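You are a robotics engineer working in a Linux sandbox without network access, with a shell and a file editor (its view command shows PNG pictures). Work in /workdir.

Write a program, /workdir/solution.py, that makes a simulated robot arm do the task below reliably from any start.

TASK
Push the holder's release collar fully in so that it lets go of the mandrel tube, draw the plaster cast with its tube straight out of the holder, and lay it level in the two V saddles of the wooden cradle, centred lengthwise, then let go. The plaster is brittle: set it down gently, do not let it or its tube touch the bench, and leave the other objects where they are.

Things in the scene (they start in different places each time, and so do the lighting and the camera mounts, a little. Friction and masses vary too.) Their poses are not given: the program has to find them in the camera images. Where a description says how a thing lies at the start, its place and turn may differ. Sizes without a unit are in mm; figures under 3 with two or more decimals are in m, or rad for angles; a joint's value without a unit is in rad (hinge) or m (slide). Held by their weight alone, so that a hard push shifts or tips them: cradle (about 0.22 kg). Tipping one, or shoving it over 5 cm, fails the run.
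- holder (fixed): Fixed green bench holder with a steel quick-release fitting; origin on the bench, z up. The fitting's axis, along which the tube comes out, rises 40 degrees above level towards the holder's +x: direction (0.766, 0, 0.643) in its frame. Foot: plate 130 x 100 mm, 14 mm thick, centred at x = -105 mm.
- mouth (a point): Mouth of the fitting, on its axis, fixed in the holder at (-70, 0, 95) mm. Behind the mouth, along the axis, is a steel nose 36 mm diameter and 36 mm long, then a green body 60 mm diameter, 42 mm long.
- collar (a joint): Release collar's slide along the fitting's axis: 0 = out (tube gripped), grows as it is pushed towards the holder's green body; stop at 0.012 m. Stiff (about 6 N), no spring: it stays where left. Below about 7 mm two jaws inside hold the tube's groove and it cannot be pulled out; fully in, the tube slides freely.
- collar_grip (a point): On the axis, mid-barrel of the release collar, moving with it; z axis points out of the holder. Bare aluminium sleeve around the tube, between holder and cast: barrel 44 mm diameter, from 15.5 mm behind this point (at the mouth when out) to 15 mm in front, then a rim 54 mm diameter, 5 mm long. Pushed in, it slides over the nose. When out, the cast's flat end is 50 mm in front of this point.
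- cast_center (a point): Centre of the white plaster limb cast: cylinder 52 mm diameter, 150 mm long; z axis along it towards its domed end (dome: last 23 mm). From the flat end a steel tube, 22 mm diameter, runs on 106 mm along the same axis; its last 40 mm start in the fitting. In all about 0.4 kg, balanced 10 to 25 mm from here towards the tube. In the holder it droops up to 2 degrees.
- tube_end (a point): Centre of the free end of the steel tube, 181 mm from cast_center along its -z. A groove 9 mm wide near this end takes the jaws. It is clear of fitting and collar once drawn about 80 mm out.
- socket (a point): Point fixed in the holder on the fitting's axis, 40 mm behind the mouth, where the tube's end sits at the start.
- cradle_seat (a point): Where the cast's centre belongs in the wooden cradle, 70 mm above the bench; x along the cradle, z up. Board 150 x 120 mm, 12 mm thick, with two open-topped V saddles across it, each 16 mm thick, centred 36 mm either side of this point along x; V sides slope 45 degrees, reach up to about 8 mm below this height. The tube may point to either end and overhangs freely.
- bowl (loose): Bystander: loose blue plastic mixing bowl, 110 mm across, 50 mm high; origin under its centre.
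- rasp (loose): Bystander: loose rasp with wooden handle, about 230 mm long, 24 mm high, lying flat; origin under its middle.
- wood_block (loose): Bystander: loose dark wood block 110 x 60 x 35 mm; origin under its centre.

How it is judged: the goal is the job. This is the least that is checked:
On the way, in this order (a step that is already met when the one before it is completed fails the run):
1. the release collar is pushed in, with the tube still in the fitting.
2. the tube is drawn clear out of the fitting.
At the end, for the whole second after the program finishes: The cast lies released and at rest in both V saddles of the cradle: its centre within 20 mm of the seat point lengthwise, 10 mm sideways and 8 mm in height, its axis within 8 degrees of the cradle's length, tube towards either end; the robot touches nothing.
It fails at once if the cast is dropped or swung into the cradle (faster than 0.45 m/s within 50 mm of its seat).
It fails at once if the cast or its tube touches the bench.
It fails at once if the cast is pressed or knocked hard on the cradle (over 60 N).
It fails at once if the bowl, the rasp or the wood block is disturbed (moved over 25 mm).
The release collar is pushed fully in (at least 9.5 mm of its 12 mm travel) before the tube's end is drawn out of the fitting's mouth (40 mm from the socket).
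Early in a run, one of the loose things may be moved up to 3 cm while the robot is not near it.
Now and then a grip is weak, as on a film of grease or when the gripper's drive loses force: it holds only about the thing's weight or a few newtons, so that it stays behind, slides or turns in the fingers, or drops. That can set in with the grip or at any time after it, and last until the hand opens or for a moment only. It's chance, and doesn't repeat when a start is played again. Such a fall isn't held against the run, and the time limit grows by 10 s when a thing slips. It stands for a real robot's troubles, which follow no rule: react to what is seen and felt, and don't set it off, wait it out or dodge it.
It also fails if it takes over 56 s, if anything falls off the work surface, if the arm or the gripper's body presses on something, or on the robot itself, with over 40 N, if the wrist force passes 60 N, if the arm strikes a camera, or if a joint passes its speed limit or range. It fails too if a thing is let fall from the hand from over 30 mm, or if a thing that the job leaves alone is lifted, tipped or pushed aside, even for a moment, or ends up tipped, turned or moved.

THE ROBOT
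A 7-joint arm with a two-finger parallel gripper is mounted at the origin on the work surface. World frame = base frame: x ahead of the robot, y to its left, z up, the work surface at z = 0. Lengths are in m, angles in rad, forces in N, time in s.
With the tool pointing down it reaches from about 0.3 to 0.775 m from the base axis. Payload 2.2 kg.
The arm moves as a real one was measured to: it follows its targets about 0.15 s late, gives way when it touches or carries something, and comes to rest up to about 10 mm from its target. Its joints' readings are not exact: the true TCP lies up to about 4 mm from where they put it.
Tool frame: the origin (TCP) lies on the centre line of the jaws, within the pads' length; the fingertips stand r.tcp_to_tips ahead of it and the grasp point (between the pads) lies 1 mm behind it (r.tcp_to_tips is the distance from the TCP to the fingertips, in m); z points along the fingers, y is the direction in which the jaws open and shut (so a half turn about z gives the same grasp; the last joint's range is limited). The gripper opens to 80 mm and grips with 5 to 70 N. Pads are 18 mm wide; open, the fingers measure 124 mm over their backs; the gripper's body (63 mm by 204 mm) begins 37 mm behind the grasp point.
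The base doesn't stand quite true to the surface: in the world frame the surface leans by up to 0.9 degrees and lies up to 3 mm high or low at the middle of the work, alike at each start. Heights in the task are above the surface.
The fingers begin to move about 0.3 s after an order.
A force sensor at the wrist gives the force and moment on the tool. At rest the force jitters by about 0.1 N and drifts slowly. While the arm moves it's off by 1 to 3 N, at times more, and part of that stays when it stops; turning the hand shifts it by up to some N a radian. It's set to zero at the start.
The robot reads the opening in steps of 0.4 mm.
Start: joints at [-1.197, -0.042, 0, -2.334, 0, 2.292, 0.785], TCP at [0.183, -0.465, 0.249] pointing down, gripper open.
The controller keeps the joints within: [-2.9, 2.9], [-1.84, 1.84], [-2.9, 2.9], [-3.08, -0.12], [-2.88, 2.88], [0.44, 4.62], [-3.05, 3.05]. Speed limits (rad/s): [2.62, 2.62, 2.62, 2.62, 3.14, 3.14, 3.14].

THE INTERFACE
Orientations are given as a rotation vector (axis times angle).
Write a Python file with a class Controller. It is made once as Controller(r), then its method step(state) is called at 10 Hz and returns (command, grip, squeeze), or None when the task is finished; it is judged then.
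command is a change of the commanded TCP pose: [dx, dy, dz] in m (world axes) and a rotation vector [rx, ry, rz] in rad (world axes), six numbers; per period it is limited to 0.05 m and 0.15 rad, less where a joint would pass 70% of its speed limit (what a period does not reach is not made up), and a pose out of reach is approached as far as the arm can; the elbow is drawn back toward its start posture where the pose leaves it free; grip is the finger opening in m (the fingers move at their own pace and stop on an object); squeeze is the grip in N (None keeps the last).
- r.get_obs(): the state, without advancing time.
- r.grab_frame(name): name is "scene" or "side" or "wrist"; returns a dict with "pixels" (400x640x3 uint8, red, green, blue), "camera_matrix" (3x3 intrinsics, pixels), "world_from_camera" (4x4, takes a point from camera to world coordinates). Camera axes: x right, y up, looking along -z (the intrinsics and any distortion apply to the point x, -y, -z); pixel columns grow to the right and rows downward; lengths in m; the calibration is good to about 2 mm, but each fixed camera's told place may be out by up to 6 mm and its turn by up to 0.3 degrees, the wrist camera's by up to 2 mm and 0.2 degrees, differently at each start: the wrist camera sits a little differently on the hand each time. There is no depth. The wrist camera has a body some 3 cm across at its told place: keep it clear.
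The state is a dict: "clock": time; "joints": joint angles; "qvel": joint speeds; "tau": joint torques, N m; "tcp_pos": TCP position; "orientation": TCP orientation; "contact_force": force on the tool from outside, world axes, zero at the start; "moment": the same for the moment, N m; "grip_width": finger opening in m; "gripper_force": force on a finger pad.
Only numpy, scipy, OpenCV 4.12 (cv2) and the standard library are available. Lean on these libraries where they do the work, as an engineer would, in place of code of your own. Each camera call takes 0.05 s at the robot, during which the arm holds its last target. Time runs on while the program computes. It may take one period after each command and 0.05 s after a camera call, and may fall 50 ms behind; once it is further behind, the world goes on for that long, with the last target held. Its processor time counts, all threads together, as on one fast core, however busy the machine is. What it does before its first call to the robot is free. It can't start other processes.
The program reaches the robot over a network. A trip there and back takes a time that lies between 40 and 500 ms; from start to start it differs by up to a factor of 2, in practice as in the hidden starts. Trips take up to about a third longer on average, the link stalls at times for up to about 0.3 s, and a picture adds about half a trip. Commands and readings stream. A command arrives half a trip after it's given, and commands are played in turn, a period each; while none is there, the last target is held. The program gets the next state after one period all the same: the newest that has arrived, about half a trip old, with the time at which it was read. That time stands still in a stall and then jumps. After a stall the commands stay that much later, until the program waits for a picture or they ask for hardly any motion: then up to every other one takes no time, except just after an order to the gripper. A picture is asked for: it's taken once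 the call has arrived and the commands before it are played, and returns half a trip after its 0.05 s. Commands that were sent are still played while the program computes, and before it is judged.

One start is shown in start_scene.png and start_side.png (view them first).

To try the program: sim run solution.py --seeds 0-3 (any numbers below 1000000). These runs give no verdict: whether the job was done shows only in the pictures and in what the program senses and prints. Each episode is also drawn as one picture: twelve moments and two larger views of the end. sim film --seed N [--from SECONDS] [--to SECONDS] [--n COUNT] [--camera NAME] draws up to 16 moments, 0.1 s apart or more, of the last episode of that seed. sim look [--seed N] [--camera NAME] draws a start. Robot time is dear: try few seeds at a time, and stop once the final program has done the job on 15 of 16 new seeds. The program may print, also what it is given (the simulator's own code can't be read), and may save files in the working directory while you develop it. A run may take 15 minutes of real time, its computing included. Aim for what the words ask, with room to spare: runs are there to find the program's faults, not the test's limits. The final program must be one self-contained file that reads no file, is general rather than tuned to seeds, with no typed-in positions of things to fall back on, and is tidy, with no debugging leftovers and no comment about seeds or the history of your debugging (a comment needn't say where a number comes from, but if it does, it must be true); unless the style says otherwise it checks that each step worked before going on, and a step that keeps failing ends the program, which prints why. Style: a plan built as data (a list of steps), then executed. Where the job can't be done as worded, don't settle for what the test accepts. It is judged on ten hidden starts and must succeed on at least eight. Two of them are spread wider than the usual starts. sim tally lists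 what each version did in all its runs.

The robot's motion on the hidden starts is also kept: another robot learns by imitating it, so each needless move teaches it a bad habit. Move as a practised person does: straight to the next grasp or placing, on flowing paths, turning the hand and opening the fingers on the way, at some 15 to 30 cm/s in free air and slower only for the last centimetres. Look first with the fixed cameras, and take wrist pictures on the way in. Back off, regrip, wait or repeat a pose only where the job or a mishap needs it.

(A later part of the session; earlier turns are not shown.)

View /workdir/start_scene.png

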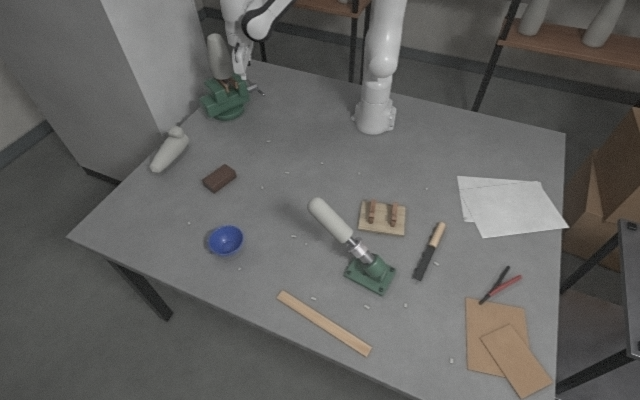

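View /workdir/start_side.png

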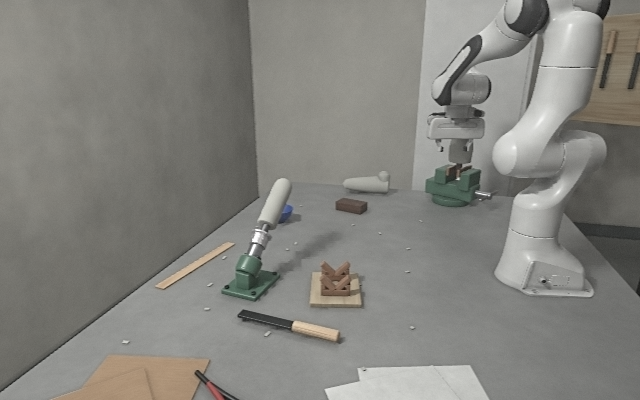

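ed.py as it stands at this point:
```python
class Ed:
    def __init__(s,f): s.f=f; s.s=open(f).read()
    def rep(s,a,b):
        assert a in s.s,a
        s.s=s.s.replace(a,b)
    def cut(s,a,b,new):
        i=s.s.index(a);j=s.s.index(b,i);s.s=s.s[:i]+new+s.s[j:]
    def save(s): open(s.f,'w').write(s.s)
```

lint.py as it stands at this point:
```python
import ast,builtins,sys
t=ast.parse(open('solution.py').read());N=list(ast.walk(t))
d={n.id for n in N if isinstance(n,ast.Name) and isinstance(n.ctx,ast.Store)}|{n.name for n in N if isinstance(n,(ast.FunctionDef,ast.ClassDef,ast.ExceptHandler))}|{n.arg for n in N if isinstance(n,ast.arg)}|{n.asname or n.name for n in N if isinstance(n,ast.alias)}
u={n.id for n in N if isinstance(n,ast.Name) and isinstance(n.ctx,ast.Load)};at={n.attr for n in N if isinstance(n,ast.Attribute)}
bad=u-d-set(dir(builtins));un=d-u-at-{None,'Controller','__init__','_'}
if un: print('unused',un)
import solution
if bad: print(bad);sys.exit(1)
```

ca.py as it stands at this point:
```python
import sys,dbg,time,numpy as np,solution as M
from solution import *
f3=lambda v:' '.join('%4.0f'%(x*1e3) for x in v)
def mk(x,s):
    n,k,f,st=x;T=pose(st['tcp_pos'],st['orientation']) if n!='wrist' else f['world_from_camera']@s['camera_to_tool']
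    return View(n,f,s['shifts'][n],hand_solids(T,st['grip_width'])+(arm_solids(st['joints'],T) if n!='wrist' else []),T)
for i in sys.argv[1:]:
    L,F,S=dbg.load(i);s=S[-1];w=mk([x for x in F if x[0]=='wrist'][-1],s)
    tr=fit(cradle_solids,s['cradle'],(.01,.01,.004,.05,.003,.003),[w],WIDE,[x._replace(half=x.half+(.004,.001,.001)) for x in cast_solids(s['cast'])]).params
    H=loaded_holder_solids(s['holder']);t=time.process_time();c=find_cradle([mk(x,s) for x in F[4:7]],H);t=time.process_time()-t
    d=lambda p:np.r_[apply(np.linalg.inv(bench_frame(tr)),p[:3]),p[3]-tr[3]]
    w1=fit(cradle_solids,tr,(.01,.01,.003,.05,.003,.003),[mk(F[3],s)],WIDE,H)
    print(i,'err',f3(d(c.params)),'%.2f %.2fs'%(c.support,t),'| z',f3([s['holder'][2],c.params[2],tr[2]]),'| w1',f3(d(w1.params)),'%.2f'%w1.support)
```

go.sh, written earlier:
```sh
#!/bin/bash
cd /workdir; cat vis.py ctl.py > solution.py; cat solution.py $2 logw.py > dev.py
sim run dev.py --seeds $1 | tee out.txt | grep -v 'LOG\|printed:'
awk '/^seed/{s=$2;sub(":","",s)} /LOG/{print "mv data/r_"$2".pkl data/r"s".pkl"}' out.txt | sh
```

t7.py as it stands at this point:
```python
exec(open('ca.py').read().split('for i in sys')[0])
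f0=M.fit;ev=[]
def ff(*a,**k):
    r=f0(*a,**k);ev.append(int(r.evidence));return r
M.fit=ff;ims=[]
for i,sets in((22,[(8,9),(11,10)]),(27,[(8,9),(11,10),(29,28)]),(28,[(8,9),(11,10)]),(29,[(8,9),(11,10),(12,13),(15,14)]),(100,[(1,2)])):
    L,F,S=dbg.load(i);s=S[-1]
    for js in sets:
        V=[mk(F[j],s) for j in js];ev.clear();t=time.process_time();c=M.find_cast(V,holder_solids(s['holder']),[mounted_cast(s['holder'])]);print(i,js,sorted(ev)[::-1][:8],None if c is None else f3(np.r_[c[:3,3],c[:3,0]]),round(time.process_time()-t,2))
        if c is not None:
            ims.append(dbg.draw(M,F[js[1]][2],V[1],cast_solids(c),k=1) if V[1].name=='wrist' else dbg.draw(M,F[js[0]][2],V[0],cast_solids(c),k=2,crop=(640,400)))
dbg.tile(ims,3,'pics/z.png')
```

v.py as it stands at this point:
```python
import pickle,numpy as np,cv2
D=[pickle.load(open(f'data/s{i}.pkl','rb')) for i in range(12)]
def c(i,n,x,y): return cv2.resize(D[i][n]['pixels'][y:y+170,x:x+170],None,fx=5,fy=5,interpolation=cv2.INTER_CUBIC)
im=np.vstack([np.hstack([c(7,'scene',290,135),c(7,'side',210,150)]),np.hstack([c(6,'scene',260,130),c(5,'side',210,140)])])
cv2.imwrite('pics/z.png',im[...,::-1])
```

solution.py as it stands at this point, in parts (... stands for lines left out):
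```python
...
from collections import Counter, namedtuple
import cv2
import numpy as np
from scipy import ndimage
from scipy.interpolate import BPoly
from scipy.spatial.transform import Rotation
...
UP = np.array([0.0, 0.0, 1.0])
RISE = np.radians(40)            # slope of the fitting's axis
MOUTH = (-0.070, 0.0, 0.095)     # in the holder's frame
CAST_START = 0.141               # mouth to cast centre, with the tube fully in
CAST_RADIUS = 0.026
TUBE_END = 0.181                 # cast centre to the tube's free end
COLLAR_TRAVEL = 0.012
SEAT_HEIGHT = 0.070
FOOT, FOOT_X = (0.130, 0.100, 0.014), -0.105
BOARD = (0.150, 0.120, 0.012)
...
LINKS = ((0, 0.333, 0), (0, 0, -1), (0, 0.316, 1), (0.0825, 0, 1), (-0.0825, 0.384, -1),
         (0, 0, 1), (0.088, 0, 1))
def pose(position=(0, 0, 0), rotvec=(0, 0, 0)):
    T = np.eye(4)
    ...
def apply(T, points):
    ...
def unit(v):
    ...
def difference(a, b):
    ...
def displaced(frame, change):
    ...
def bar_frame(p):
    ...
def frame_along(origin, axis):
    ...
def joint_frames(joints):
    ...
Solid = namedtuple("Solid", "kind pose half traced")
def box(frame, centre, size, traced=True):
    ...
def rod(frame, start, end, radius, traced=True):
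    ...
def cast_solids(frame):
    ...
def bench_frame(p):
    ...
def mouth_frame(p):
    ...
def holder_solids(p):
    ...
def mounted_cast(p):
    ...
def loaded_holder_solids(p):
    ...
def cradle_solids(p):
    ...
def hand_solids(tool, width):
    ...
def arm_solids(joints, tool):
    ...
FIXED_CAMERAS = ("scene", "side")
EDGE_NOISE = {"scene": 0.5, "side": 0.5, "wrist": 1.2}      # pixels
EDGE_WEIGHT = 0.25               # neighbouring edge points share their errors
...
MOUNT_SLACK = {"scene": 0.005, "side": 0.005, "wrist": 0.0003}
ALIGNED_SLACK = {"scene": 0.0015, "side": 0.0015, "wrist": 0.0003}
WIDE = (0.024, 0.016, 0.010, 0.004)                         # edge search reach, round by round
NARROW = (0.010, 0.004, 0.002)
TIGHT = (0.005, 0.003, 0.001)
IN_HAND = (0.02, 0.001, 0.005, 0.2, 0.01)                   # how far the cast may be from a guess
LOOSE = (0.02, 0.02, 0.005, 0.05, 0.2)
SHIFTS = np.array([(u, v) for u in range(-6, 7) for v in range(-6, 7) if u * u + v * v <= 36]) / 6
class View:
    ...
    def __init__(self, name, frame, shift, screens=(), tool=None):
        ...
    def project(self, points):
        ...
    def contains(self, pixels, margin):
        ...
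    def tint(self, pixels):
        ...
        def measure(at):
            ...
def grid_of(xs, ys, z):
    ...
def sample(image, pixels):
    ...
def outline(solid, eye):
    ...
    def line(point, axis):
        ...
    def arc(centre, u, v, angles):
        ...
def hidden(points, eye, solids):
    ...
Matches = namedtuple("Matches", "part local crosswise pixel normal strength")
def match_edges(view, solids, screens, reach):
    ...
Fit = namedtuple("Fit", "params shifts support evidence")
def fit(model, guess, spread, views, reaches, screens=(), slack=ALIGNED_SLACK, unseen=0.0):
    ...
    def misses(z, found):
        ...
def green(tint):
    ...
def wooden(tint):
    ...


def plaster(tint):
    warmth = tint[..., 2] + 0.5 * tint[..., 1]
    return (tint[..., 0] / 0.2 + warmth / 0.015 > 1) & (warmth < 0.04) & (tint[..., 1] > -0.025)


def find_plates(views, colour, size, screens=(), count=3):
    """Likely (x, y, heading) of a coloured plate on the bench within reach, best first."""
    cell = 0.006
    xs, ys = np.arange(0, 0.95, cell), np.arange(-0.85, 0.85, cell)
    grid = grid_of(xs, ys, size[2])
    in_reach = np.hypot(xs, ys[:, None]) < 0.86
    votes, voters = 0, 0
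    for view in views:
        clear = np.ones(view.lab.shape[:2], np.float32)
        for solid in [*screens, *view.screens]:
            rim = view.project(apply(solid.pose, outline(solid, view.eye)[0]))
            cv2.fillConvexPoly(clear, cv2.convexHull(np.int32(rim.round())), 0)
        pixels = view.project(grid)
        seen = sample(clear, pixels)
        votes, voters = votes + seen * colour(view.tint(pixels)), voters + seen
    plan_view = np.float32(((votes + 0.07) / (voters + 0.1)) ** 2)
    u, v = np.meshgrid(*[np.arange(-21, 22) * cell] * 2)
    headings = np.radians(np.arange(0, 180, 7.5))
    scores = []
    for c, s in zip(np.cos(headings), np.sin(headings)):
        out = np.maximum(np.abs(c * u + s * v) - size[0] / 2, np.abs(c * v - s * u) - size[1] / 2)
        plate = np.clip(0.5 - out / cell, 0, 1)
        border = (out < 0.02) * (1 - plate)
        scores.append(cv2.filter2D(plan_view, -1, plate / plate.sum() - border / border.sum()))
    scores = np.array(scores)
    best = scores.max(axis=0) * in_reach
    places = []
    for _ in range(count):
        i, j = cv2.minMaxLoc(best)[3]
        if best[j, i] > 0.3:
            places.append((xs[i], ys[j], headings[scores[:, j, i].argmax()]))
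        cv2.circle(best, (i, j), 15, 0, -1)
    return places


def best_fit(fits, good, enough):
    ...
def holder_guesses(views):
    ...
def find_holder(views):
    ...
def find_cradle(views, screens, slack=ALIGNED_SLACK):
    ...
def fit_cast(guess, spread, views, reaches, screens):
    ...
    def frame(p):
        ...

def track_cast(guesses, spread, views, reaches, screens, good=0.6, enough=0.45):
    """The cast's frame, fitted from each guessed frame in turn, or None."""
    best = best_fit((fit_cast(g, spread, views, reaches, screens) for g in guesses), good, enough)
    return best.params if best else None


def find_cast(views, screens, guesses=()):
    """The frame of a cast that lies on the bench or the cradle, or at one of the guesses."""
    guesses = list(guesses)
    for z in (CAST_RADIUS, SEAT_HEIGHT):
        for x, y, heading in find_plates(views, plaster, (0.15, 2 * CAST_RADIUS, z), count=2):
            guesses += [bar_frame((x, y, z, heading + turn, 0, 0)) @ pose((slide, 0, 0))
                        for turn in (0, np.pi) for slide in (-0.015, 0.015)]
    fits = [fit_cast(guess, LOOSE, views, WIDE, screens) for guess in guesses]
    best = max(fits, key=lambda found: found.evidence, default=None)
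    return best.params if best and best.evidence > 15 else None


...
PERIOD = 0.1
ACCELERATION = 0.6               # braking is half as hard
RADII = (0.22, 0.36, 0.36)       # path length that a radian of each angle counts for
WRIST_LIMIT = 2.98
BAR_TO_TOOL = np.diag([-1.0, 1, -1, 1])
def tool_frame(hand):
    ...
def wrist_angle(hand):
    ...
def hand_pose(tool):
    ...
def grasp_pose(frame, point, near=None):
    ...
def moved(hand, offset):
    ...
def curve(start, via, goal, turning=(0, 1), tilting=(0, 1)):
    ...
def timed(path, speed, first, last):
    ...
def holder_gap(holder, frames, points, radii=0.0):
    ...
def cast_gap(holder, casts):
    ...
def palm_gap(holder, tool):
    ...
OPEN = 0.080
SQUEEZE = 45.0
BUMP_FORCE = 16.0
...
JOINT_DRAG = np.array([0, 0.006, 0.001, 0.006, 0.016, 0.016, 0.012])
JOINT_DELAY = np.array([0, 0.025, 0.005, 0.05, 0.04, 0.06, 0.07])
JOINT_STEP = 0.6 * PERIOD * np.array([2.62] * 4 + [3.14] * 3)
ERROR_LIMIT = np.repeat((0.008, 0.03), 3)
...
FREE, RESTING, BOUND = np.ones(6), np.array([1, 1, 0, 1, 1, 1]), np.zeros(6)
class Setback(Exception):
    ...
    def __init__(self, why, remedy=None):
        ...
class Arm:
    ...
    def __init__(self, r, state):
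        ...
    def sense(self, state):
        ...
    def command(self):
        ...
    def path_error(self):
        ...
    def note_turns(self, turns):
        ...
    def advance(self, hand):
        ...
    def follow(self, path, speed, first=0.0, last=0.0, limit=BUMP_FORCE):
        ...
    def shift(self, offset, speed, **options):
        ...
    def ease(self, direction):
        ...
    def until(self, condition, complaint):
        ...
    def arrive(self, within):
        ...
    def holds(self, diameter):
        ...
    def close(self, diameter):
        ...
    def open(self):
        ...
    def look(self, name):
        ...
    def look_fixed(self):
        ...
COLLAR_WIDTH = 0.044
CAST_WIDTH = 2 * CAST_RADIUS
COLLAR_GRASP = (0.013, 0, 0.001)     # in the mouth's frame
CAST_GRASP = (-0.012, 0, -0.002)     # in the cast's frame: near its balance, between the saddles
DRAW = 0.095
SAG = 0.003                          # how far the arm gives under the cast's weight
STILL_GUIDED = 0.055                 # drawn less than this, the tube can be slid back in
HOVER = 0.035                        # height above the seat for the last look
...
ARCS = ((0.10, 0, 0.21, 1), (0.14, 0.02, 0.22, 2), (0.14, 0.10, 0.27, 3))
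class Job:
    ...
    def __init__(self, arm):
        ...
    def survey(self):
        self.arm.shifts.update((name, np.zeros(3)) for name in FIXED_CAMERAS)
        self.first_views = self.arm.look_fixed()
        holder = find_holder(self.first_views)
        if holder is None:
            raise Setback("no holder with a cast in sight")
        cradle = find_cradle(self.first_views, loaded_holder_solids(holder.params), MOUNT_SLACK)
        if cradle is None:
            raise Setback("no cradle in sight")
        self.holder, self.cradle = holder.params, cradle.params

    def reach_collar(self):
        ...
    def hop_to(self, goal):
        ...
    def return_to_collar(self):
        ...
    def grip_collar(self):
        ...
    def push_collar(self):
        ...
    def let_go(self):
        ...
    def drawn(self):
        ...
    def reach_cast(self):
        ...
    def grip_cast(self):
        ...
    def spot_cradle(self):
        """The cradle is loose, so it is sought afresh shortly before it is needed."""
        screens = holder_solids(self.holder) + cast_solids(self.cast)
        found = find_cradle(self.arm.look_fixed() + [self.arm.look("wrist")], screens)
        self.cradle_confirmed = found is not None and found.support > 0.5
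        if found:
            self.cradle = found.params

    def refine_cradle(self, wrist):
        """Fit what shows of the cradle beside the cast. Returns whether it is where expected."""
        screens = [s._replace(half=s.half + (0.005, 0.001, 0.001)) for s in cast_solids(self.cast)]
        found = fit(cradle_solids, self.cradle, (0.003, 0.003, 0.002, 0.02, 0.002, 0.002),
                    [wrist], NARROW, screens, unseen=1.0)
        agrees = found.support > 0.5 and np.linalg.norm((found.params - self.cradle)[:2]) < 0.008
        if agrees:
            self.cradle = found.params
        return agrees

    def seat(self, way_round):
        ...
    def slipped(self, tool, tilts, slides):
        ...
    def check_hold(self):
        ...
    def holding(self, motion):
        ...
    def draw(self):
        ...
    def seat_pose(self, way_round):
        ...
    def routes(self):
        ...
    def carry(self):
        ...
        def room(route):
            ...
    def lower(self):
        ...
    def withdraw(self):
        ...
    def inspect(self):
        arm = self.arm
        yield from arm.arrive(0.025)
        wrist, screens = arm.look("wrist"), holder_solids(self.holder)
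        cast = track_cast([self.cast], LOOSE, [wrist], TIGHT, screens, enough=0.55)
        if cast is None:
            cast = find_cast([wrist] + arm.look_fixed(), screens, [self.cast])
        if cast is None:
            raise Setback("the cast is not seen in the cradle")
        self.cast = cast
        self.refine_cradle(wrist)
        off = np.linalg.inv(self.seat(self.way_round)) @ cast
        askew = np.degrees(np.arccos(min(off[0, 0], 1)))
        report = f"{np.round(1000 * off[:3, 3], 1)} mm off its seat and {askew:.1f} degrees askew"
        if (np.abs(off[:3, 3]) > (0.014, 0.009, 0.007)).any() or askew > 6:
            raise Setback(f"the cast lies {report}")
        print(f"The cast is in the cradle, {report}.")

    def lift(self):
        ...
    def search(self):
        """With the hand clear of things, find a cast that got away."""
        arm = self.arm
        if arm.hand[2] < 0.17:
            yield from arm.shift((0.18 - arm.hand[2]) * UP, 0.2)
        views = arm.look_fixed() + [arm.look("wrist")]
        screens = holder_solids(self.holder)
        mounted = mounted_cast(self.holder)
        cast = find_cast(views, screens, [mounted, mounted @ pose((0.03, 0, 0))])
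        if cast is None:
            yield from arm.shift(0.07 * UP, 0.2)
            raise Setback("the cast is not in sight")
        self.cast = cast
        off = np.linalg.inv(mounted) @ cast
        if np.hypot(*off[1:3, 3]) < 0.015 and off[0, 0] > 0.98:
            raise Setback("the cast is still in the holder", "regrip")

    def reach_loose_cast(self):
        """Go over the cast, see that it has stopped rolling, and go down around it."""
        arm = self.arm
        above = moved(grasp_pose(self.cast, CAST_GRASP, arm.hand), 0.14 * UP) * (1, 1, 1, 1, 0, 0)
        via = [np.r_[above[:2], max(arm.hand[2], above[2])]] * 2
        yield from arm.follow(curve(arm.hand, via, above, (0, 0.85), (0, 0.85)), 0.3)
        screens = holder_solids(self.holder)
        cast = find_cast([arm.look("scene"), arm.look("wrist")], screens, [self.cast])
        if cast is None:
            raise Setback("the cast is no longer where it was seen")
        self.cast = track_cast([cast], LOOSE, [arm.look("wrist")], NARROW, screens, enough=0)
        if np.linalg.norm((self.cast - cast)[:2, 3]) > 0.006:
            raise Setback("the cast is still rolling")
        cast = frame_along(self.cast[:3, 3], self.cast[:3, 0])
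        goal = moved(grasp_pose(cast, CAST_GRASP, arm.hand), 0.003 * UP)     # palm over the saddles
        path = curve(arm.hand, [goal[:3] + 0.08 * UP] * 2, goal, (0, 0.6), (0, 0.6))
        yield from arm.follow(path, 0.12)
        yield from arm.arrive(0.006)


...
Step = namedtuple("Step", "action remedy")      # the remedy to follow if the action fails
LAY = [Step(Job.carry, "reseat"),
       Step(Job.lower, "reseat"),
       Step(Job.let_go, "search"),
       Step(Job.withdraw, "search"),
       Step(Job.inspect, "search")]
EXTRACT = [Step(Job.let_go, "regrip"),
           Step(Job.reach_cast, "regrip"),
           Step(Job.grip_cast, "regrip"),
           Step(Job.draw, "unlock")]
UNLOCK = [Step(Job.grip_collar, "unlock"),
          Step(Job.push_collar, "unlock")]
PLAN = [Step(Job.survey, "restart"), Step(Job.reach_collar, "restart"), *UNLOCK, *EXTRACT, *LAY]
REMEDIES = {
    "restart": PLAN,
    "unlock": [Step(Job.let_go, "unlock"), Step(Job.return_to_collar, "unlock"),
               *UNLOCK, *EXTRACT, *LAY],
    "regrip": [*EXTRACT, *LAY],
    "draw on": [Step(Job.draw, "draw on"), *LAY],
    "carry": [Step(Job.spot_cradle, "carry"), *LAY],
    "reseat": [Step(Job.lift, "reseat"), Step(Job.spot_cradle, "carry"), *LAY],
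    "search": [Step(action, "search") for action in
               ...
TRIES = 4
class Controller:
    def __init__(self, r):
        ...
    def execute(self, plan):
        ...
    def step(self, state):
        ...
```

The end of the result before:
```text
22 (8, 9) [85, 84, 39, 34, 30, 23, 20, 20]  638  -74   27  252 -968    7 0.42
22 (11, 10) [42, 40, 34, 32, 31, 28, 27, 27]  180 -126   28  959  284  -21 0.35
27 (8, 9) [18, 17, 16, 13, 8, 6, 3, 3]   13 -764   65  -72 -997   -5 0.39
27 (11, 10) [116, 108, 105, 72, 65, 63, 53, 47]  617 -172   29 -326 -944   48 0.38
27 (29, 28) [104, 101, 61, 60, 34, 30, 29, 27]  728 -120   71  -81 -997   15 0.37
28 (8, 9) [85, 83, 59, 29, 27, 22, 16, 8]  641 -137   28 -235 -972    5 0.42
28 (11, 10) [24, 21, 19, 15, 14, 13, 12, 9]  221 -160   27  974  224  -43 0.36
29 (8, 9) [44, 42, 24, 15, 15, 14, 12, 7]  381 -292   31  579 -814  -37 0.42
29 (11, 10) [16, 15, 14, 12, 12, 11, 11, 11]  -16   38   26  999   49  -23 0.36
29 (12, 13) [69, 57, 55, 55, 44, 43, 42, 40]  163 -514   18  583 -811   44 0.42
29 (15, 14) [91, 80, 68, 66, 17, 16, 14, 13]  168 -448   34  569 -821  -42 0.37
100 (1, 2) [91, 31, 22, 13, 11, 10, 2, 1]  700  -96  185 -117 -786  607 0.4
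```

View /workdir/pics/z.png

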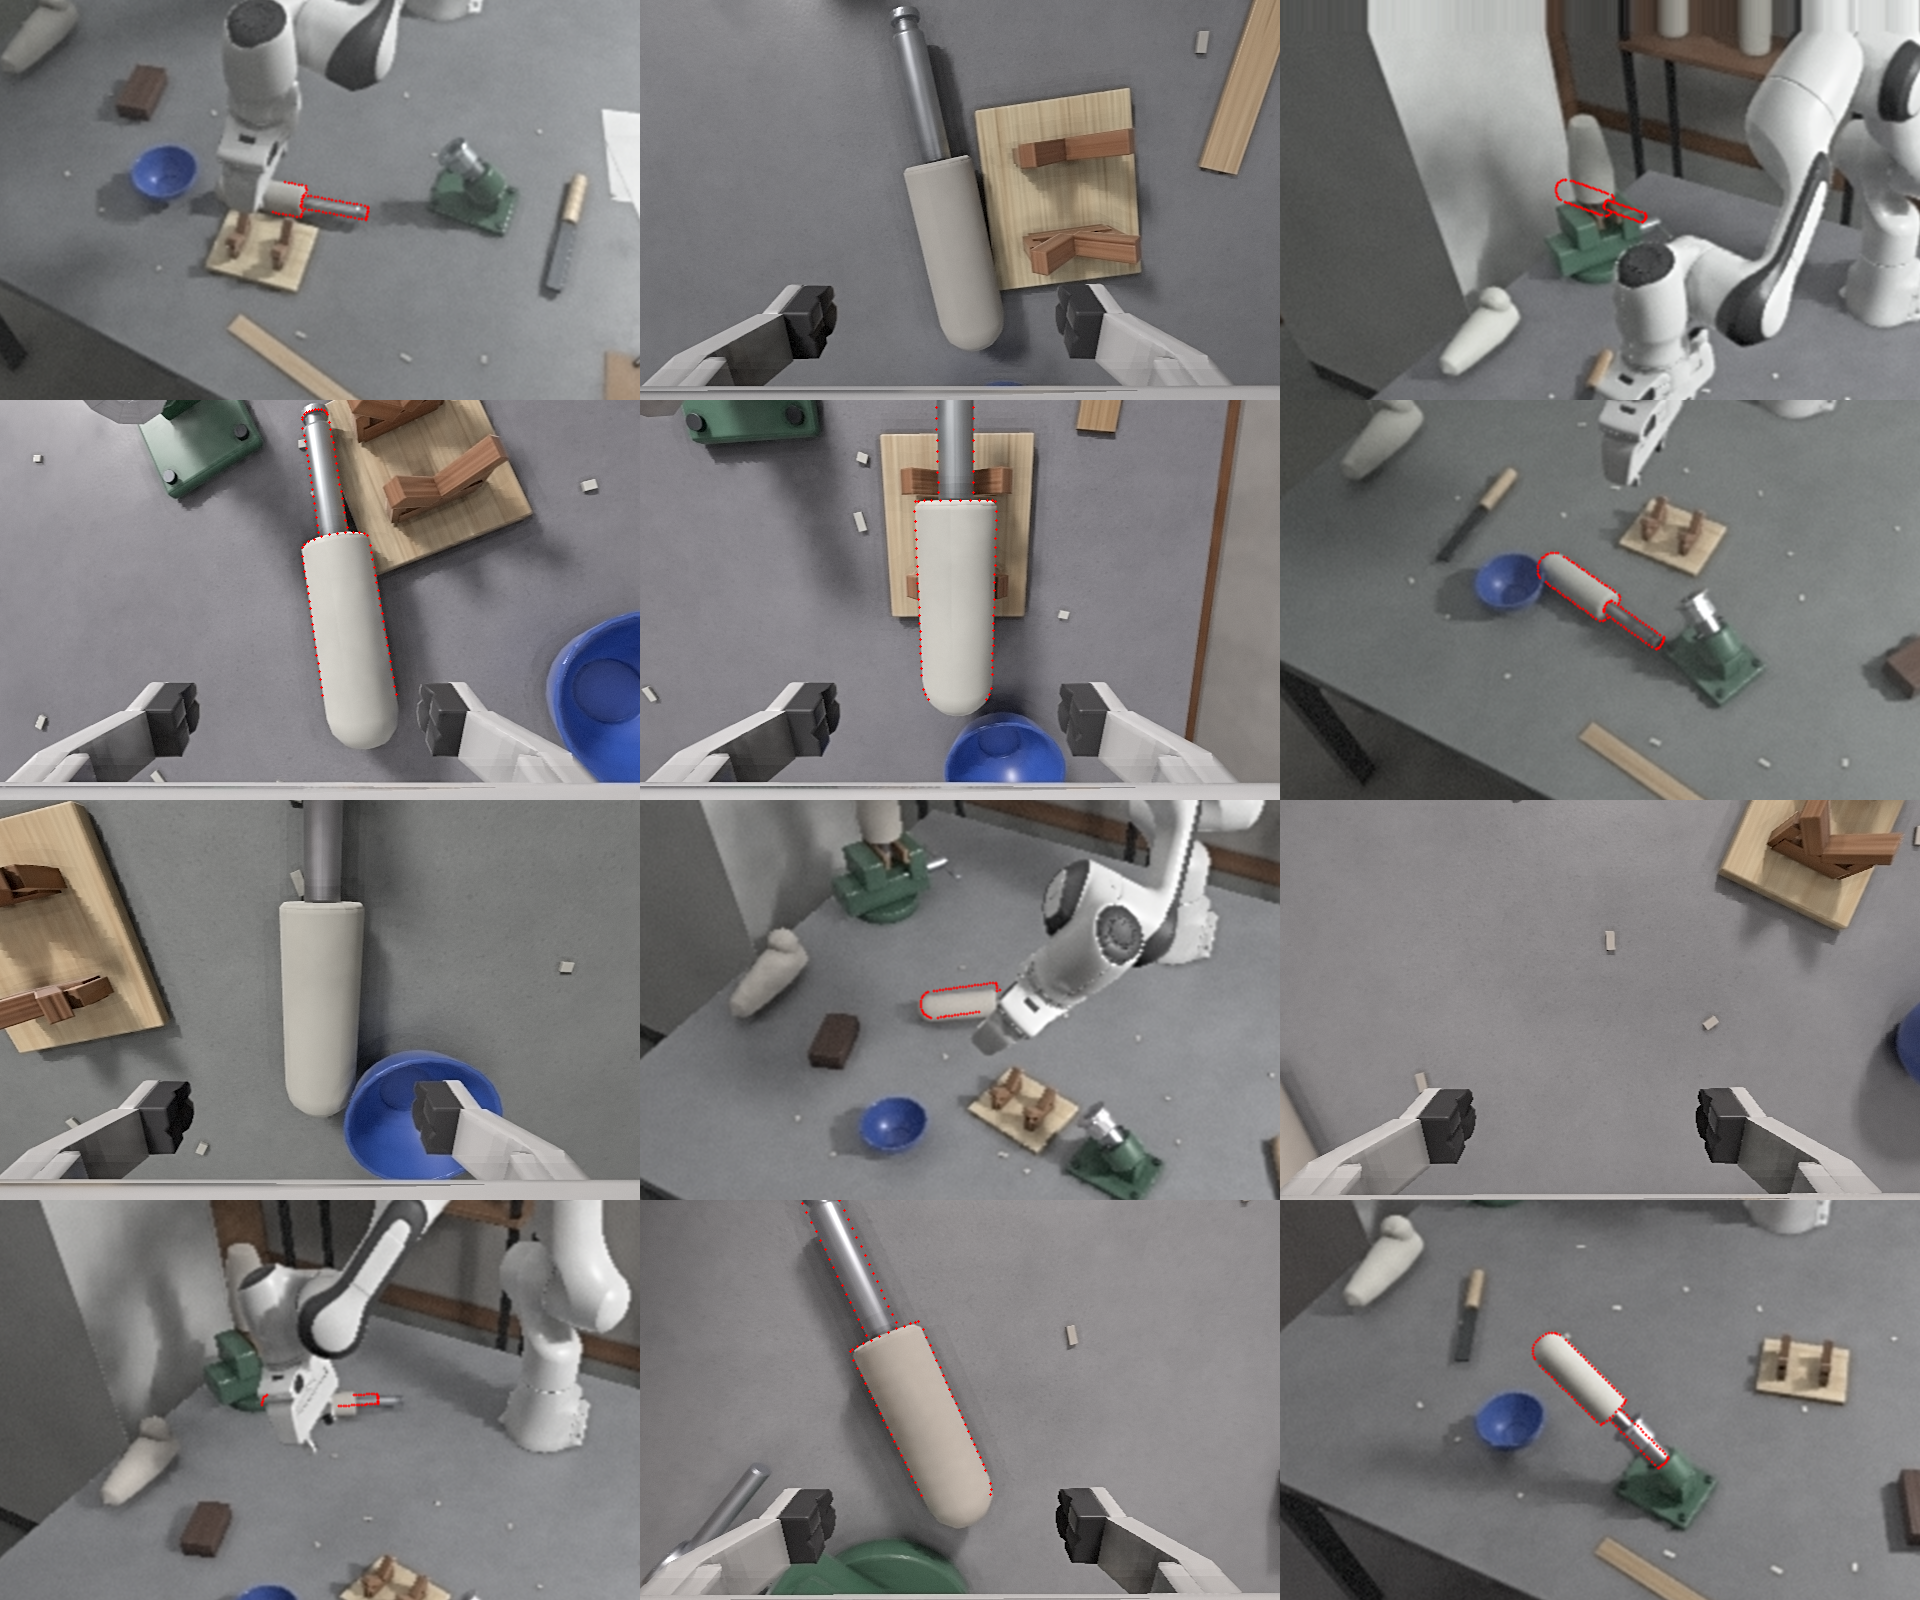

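```bash
cd /workdir; python3 - <<'E'
from ed import Ed
e=Ed('vis.py')
e.cut("def find_plates","    plan_view =",'''def find_plates(views, colour, size, screens=(), count=3, around=(0, 0), within=np.inf):
    """Likely (x, y, heading) of a level, coloured plate that the arm can reach, best first."""
    cell = 0.006
    xs, ys = np.arange(0, 0.95, cell), np.arange(-0.85, 0.85, cell)
    grid = grid_of(xs, ys, size[2])
    radius = np.hypot(xs, ys[:, None])
    wanted = (radius > 0.25) & (radius < 0.9)
    wanted &= np.linalg.norm(grid[..., :2] - around, axis=-1) < within
    votes, voters = 0, 0
    for view in views:
        clear = np.ones(view.lab.shape[:2], np.float32)
        for solid in [*screens, *view.screens]:
            rim = apply(solid.pose, outline(solid, view.eye)[0])
            rim = view.project(rim[apply(view.P, rim)[:, 2] > 0.02])
            if len(rim):
                cv2.fillConvexPoly(clear, cv2.convexHull(np.int32(rim.round())), 0)
        pixels = view.project(grid)
        seen = sample(clear, pixels)
        votes, voters = votes + seen * colour(view.tint(pixels)), voters + seen
''')
e.cut("def find_cast","    fits = [fit_cast",'''def find_cast(views, screens, last, within, others=()):
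    """The frame of a cast that lies on the bench or cradle near its last frame, or at another."""
    guesses = [last, *others]
    for z in (CAST_RADIUS, SEAT_HEIGHT):
        for x, y, heading in find_plates(views, plaster, (0.15, 2 * CAST_RADIUS, z), screens,
                                         count=2, around=last[:2, 3], within=within):
            guesses += [bar_frame((x, y, z, heading + turn, 0, 0)) @ pose((slide, 0, 0))
                        for turn in (0, np.pi) for slide in (-0.015, 0.015)]
''')
e.rep("best.evidence > 15","best.evidence > 30")
e.save()
e=Ed('ctl.py')
e.rep("arm.look_fixed(), screens, [self.cast])","arm.look_fixed(), screens, self.cast, 0.15)")
e.rep("screens, [mounted, mounted @","screens, self.cast, 0.4, [mounted, mounted @")
e.rep('"wrist")], screens, [self.cast])','"wrist")], screens, self.cast, 0.15)')
e.save()
e=Ed('t7.py');e.rep("[mounted_cast(s['holder'])])","pose(S[F[js[0]][1]-1]['cast'][:3,3]),.15 if js[0]>js[1] else .4,[mounted_cast(s['holder'])])");e.rep(",(100,[(1,2)])","");e.save()
E
cat vis.py ctl.py > solution.py; python3 lint.py; OPENBLAS_NUM_THREADS=1 python3 t7.py;  OPENBLAS_NUM_THREADS=1 python3 ca.py 2 4 10 {100..111} | cut -d'|' -f1; ./go.sh 27 f3.py | cut -c1-250; ./go.sh 29 f6.py| cut -c1-250; ./go.sh 30 f3.py| cut -c1-250; sim tally | tail -4; ls -t pics | head -3
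```

```text
unused {'wanted'}
{'in_reach'}
unused {'wanted'}
{'in_reach'}
unused {'wanted'}
{'in_reach'}
unused {'wanted'}
{'in_reach'}
version 18, dev.py: 12 runs, on seeds 100-111; peak wrist force 18 N, highest fall 0 mm, largest shift of a thing to be left alone 0 mm
version 19, dev.py: 1 runs, on seeds 27; peak wrist force 16 N, highest fall 129 mm, largest shift of a thing to be left alone 0 mm
version 20, dev.py: 1 runs, on seeds 29; peak wrist force 15 N, highest fall 96 mm, largest shift of a thing to be left alone 0 mm
The program as it stands hasn't run.
z.png
film_63_29.png
film_62_27.png
Traceback (most recent call last):
  File "/workdir/t7.py", line 9, in <module>
    V=[mk(F[j],s) for j in js];ev.clear();t=time.process_time();c=M.find_cast(V,holder_solids(s['holder']),pose(S[F[js[0]][1]-1]['cast'][:3,3]),.15 if js[0]>js[1] else .4,[mounted_cast(s['holder'])]);print(i,js,sorted(ev)[::-1][:8],None if c is None else f3(np.r_[c[:3,3],c[:3,0]]),round(time.process_time()-t,2))
                                                                  ~~~~~~~~~~~^^^^^^^^^^^^^^^^^^^^^^^^^^^^^^^^^^^^^^^^^^^^^^^^^^^^^^^^^^^^^^^^^^^^^^^^^^^^^^^^^^^^^^^^^^^^^^^^^^^^^^^^^^^^^^^^^^^^^^^^^^
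  File "/workdir/solution.py", line 490, in find_cast
    for x, y, heading in find_plates(views, plaster, (0.15, 2 * CAST_RADIUS, z), screens,
                         ~~~~~~~~~~~^^^^^^^^^^^^^^^^^^^^^^^^^^^^^^^^^^^^^^^^^^^^^^^^^^^^^
  File "/workdir/solution.py", line 417, in find_plates
    best = scores.max(axis=0) * in_reach
                                ^^^^^^^^
NameError: name 'in_reach' is not defined
Traceback (most recent call last):
  File "/workdir/ca.py", line 10, in <module>
    H=loaded_holder_solids(s['holder']);t=time.process_time();c=find_cradle([mk(x,s) for x in F[4:7]],H);t=time.process_time()-t
                                                                ~~~~~~~~~~~^^^^^^^^^^^^^^^^^^^^^^^^^^^^^
  File "/workdir/solution.py", line 465, in find_cradle
    for x, y, heading in find_plates(fixed, wooden, BOARD, screens)
                         ~~~~~~~~~~~^^^^^^^^^^^^^^^^^^^^^^^^^^^^^^^
  File "/workdir/solution.py", line 417, in find_plates
    best = scores.max(axis=0) * in_reach
                                ^^^^^^^^
NameError: name 'in_reach' is not defined
```

```bash
cd /workdir; sed -i 's/\* in_reach/* wanted/; s/(radius < 0.9)/(radius < 0.86)/' vis.py
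cat vis.py ctl.py > solution.py; python3 lint.py; OPENBLAS_NUM_THREADS=1 python3 t7.py;  OPENBLAS_NUM_THREADS=1 python3 ca.py 2 4 10 {100..111} | cut -d'|' -f1; ./go.sh 27 f3.py | cut -c1-250; ./go.sh 29 f6.py| cut -c1-250; ./go.sh 30 f3.py| cut -c1-250; sim tally | tail -4; ls -t pics | head -3
```

```text
22 (8, 9) [85, 84, 41, 39, 39, 30, 23, 23]  638  -74   27  252 -968    7 0.36
22 (11, 10) [99, 92, 70, 68, 44, 30, 21, 12]  639  -74   29  254 -967   32 0.3
27 (8, 9) [97, 97, 64, 59, 17, 9, 8, -14]  616 -171   31 -335 -942   22 0.29
27 (11, 10) [116, 108, 105, 72, 65, 63, 53, 47]  617 -172   29 -326 -944   48 0.3
27 (29, 28) [106, 104, 101, 61, 60, 54, 54, 39]  727 -118   66  -87 -996  -11 0.37
28 (8, 9) [85, 83, 59, 16, 11, -7]  641 -137   28 -235 -972    5 0.23
28 (11, 10) [100, 100, 71, 66, 60, 60, 36, 30]  642 -138   28 -236 -972    6 0.31
29 (8, 9) [44, 42, 24, 23, 19, 15, 15, 15]  381 -292   31  579 -814  -37 0.37
29 (11, 10) [-4, -48] None 0.17
29 (12, 13) [69, 57, 55, 55, 44, 43, 42, 40]  163 -514   18  583 -811   44 0.46
29 (15, 14) [91, 80, 68, 66, 58, 58, 47, 40]  168 -448   34  569 -821  -42 0.34
2 err   -5   -1    3   -3 0.55 0.15s 
4 err   -2    1    3   -7 0.67 0.15s 
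10 err   -1    1    3    9 0.73 0.15s 
100 err    2    2    3   -1 0.80 0.14s 
101 err    2   -2    2    0 0.76 0.15s 
102 err   -1    1    5   18 0.73 0.14s 
103 err    1   -0    2   15 0.63 0.15s 
104 err   -0    3    3   12 0.58 0.14s 
105 err    1   -0    4    2 0.75 0.25s 
106 err    2    2    3   -1 0.65 0.14s 
107 err   -2    2    3   -2 0.84 0.14s 
108 err   -0    3    3    3 0.71 0.14s 
109 err    1    2    1    5 0.68 0.14s 
110 err    3    1    2   -8 0.75 0.14s 
111 err    0    1    3   -2 0.78 0.14s 
seed 27: ran (26.4 s, 1.62 s of it while the program computed)
  peaks : {'wrist_N': 14.47, 'joint_speed': 0.31}
    inject 11.7
    carry failed at 12.7 s: the cast slipped out of the fingers.
    The cast is in the cradle, [-1.  -0.2 -0.4] mm off its seat and 0.3 degrees askew.
    H2:0.76 C2:0.69 H1:0.72 H3:0.74 C3:0.65 P1:0.86 P3:0.20 P3:0.14 P3:0.10 P3:0.55 P3:0.59 P3:0.77 P3:0.75 P3:0.18 P3:0.19 P3:0.15 P3:0.11 P3:0.56 P3:0.15 P3:0.36 P3:0.38 P3:0.32 P3:0.34 P3:0.22 P3:0.22 P2:0.72 P2:0.38 P2:0.41 P2:0.72 P2:0.72 P2:0.5
1 run
seed 29: ran (30.43 s, 2.32 s of it while the program computed)
  peaks : {'wrist_N': 12.37, 'joint_speed': 0.7}
    inject 10.175
    draw failed at 10.8 s: the cast slipped out of the fingers.
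    reach_loose_cast failed at 15.1 s: the cast is no longer where it was seen.
    The cast is in the cradle, [-1.5 -0.   1.2] mm off its seat and 0.5 degrees askew.
    H2:0.73 C2:0.38 C2:0.38 C2:0.34 C2:0.56 H1:0.69 H3:0.73 C3:0.67 P3:0.21 P3:0.31 P3:0.22 P3:0.18 P3:0.18 P3:0.50 P3:0.47 P3:0.29 P3:0.31 P3:0.23 P3:0.28 P2:0.00 P3:0.00 P3:0.26 P3:0.18 P3:0.43 P3:0.43 P3:0.62 P3:0.59 P3:0.30 P3:0.27 P3:0.38 P3:0.4
1 run
seed 30: ran (24.52 s, 1.47 s of it while the program computed)
  peaks : {'wrist_N': 14.2, 'joint_speed': 0.28}
    inject 10.6833
    carry failed at 11.7 s: the cast slipped out of the fingers.
    The cast is in the cradle, [-1.4 -0.  -0.6] mm off its seat and 0.3 degrees askew.
    H2:0.63 C2:0.59 H1:0.68 H3:0.66 C3:0.54 P1:0.85 P3:0.19 P3:0.30 P3:0.19 P3:0.46 P3:0.46 P3:0.80 P3:0.79 P3:0.29 P3:0.30 P3:0.28 P3:0.29 P2:0.69 P2:0.40 P2:0.39 P2:0.69 P2:0.69 P2:0.41 P2:0.40 P2:0.42 P2:0.59 P1:0.93 C3:0.52 P1:0.86 P1:0.86 C1:0.9
1 run
version 20, dev.py: 1 runs, on seeds 29; peak wrist force 15 N, highest fall 96 mm, largest shift of a thing to be left alone 0 mm
version 21, dev.py: 2 runs, on seeds 27,30; peak wrist force 14 N, highest fall 140 mm, largest shift of a thing to be left alone 0 mm
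version 22, dev.py: 1 runs, on seeds 29; peak wrist force 12 N, highest fall 82 mm, largest shift of a thing to be left alone 0 mm
The program as it stands hasn't run.
film_66_30.png
film_65_29.png
film_64_27.png
```

```bash
cd /workdir; python3 - <<'E'
from ed import Ed
e=Ed('ctl.py')
e.rep('''        if cradle is None:
            raise Setback("no cradle in sight")
        self.holder, self.cradle = holder.params, cradle.params
''','''        self.holder = holder.params
        if cradle:               # the holder may hide it; it is sought again from nearer
            self.cradle = cradle.params
''')
e.rep('''            self.cradle = found.params

    def refine''','''            self.cradle = found.params
        elif self.cradle is None:
            raise Setback("no cradle in sight")

    def refine''')
e.save()
E
cat vis.py ctl.py > solution.py; python3 lint.py && awk 'length>100{print FNR}' solution.py && sim run solution.py --seeds 500-515 | tee final.txt | grep -v 'printed:\|drawn' | sed 's/(forces smoothed.*limit)//'; sim tally | tail -2
python3 - <<'E'
import re,cv2,dbg
fs=re.findall(r'picture: (\S+)',open('final.txt').read());print(len(fs))
dbg.tile([cv2.resize(cv2.imread(f)[675:],(640,240),interpolation=cv2.INTER_AREA) for f in fs],3,'pics/z.png')
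E
```

View /workdir/pics/z.png

```text
seed 500: ran (17.38 s, 0.53 s of it while the program computed)
  peaks : {'wrist_N': 12.45, 'joint_speed': 0.34}
    The cast is in the cradle, [0.4 0.  2.9] mm off its seat and 0.9 degrees askew.
seed 501: ran (17.4 s, 0.56 s of it while the program computed)
  peaks : {'wrist_N': 16.83, 'joint_speed': 0.3}
    The cast is in the cradle, [-0.6  0.2 -0.1] mm off its seat and 0.4 degrees askew.
seed 502: ran (18.04 s, 0.55 s of it while the program computed)
  peaks : {'wrist_N': 19.89, 'joint_speed': 0.3}
    The cast is in the cradle, [0.4 0.  3.1] mm off its seat and 1.3 degrees askew.
seed 503: ran (17.2 s, 0.57 s of it while the program computed)
  peaks : {'wrist_N': 13.38, 'joint_speed': 0.33}
    The cast is in the cradle, [ 0.5 -0.1  2.2] mm off its seat and 0.6 degrees askew.
seed 504: ran (17.09 s, 0.51 s of it while the program computed)
  peaks : {'wrist_N': 13.75, 'joint_speed': 0.48}
    The cast is in the cradle, [-1.3  0.3  1.7] mm off its seat and 0.4 degrees askew.
seed 505: ran (16.72 s, 0.54 s of it while the program computed)
  peaks : {'wrist_N': 14.02, 'joint_speed': 0.3}
    The cast is in the cradle, [-1.2 -0.2  2.1] mm off its seat and 0.2 degrees askew.
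seed 506: ran (17.78 s, 0.52 s of it while the program computed)
  peaks : {'wrist_N': 16.57, 'joint_speed': 0.3}
    The cast is in the cradle, [-1.3 -0.3  2. ] mm off its seat and 0.1 degrees askew.
seed 507: ran (17.37 s, 0.56 s of it while the program computed)
  peaks : {'wrist_N': 17.44, 'joint_speed': 0.28}
    The cast is in the cradle, [-0.5  0.1  0.9] mm off its seat and 1.1 degrees askew.
seed 508: ran (19.33 s, 0.63 s of it while the program computed)
  peaks : {'wrist_N': 14.6, 'joint_speed': 0.42}
    draw failed at 10.1 s: the grip on the cast is weak.
    The cast is in the cradle, [-1.2  0.3  2. ] mm off its seat and 0.8 degrees askew.
seed 509: ran (17.82 s, 0.53 s of it while the program computed)
  peaks : {'wrist_N': 14.39, 'joint_speed': 0.34}
    The cast is in the cradle, [ 1.  -0.2  2.1] mm off its seat and 1.2 degrees askew.
seed 510: ran (17.67 s, 0.56 s of it while the program computed)
  peaks : {'wrist_N': 16.26, 'joint_speed': 0.33}
    The cast is in the cradle, [-1.1  0.3  1.6] mm off its seat and 0.3 degrees askew.
seed 511: ran (20.27 s, 1.5 s of it while the program computed)
  peaks : {'wrist_N': 13.61, 'joint_speed': 0.42}
    The cast is in the cradle, [-0.6 -0.   1.9] mm off its seat and 1.3 degrees askew.
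seed 512: ran (16.28 s, 0.52 s of it while the program computed)
  peaks : {'wrist_N': 15.94, 'joint_speed': 0.4}
    The cast is in the cradle, [-0.8  0.2  1.6] mm off its seat and 0.6 degrees askew.
seed 513: ran (16.42 s, 0.56 s of it while the program computed)
  peaks : {'wrist_N': 16.82, 'joint_speed': 0.29}
    The cast is in the cradle, [-0.8  0.2  2.2] mm off its seat and 0.2 degrees askew.
seed 514: ran (16.87 s, 0.52 s of it while the program computed)
  peaks : {'wrist_N': 16.01, 'joint_speed': 0.36}
    The cast is in the cradle, [-1.6 -0.2  1.7] mm off its seat and 0.4 degrees askew.
seed 515: ran (17.62 s, 0.53 s of it while the program computed)
  peaks : {'wrist_N': 18.15, 'joint_speed': 0.33}
    The cast is in the cradle, [-0.3 -0.2  2.4] mm off its seat and 1.0 degrees askew.
16 run
version 22, dev.py: 1 runs, on seeds 29; peak wrist force 12 N, highest fall 82 mm, largest shift of a thing to be left alone 0 mm
version 23, solution.py as it stands: 16 runs, on seeds 500-515; peak wrist force 20 N, highest fall 0 mm, largest shift of a thing to be left alone 0 mm
16
```

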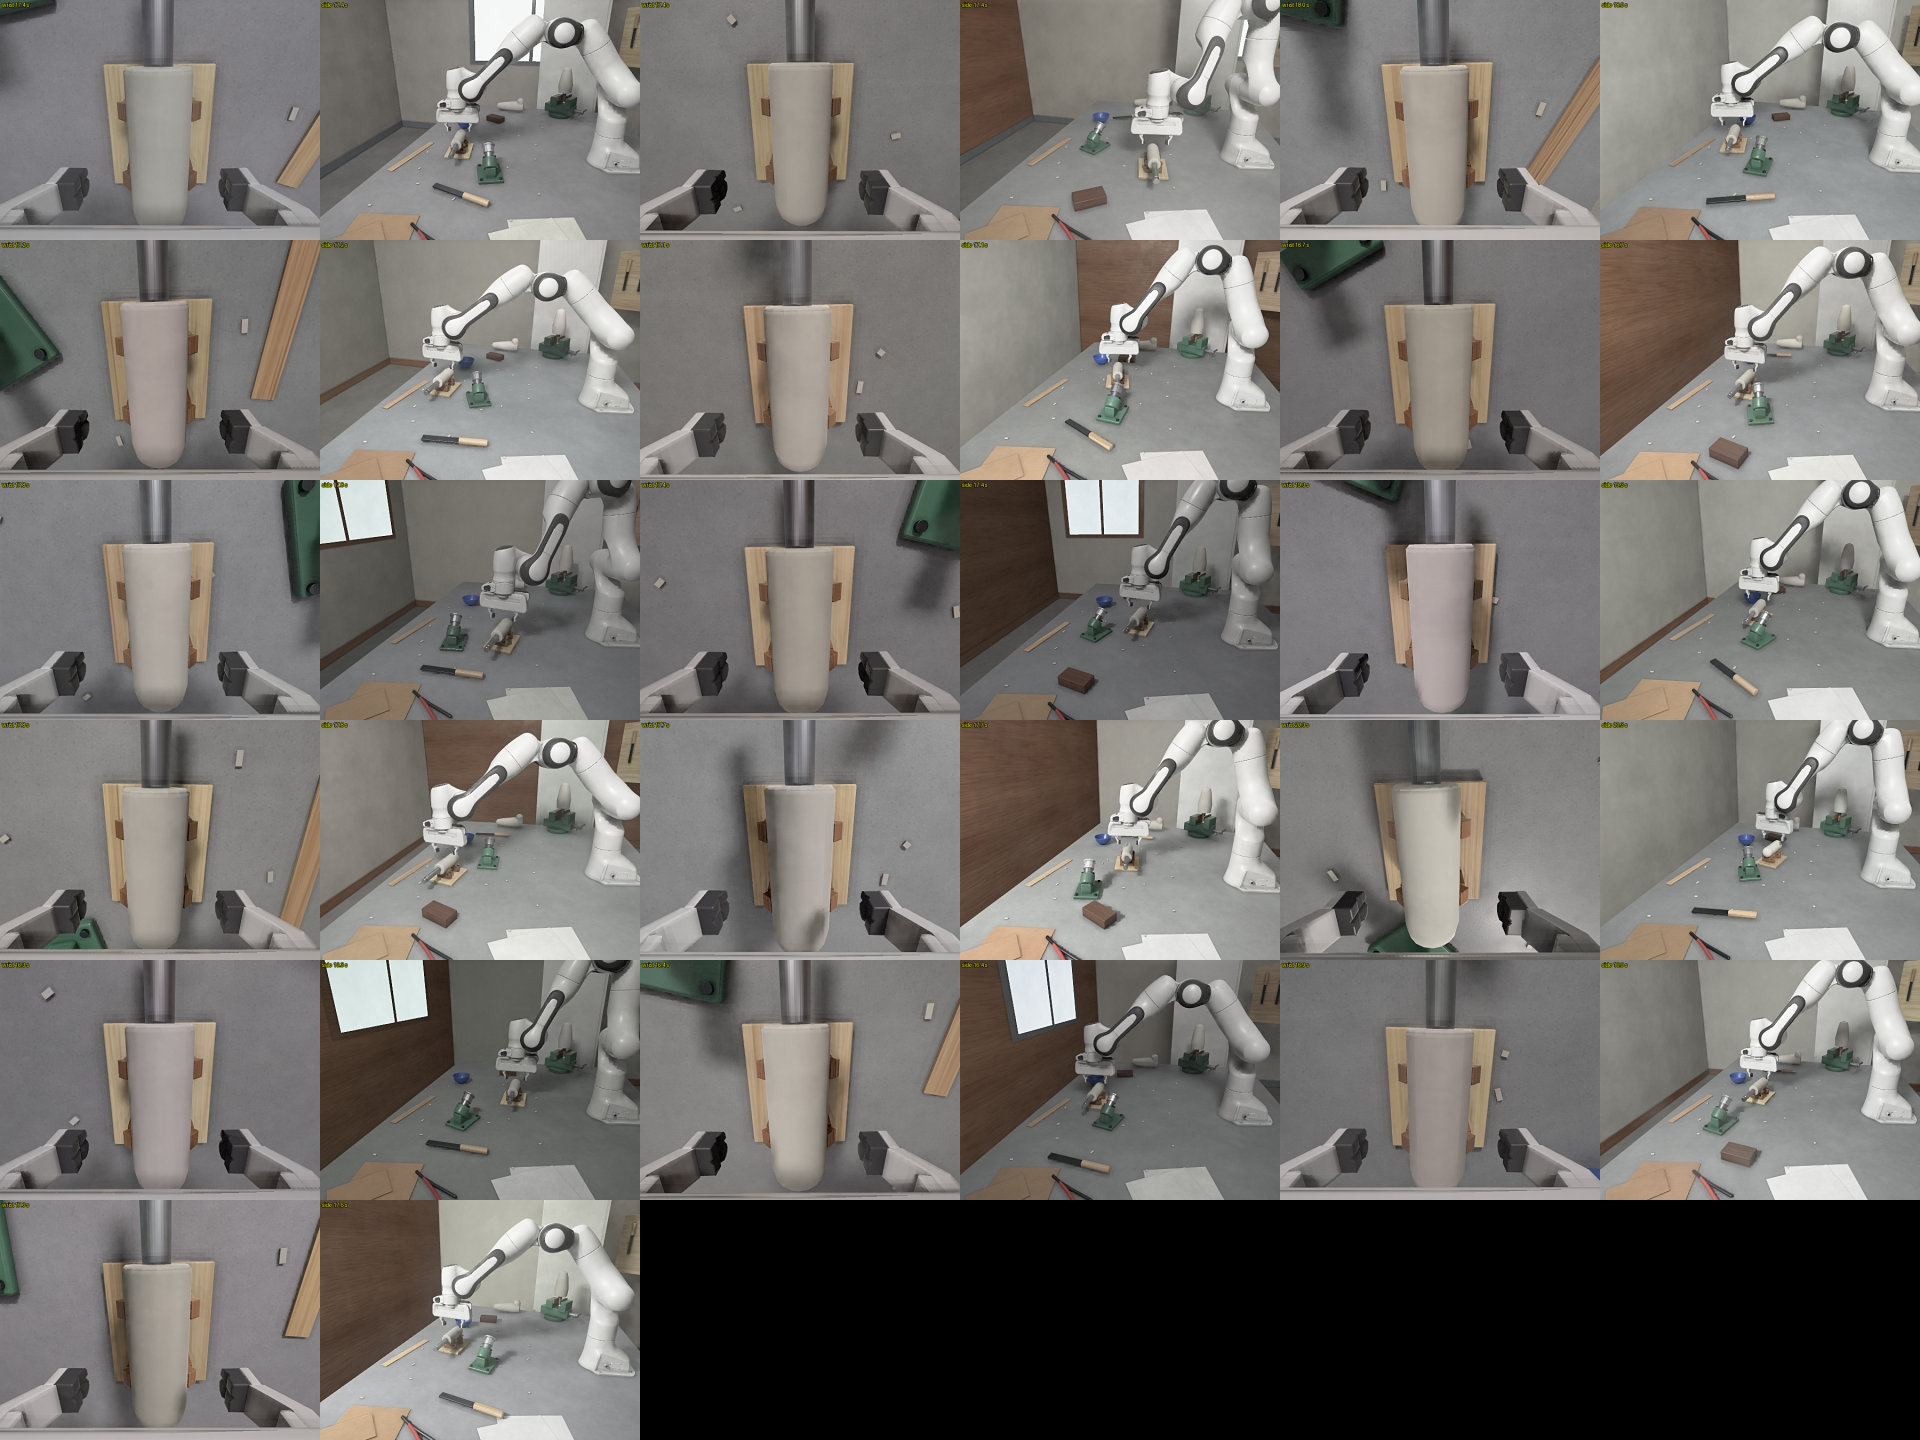

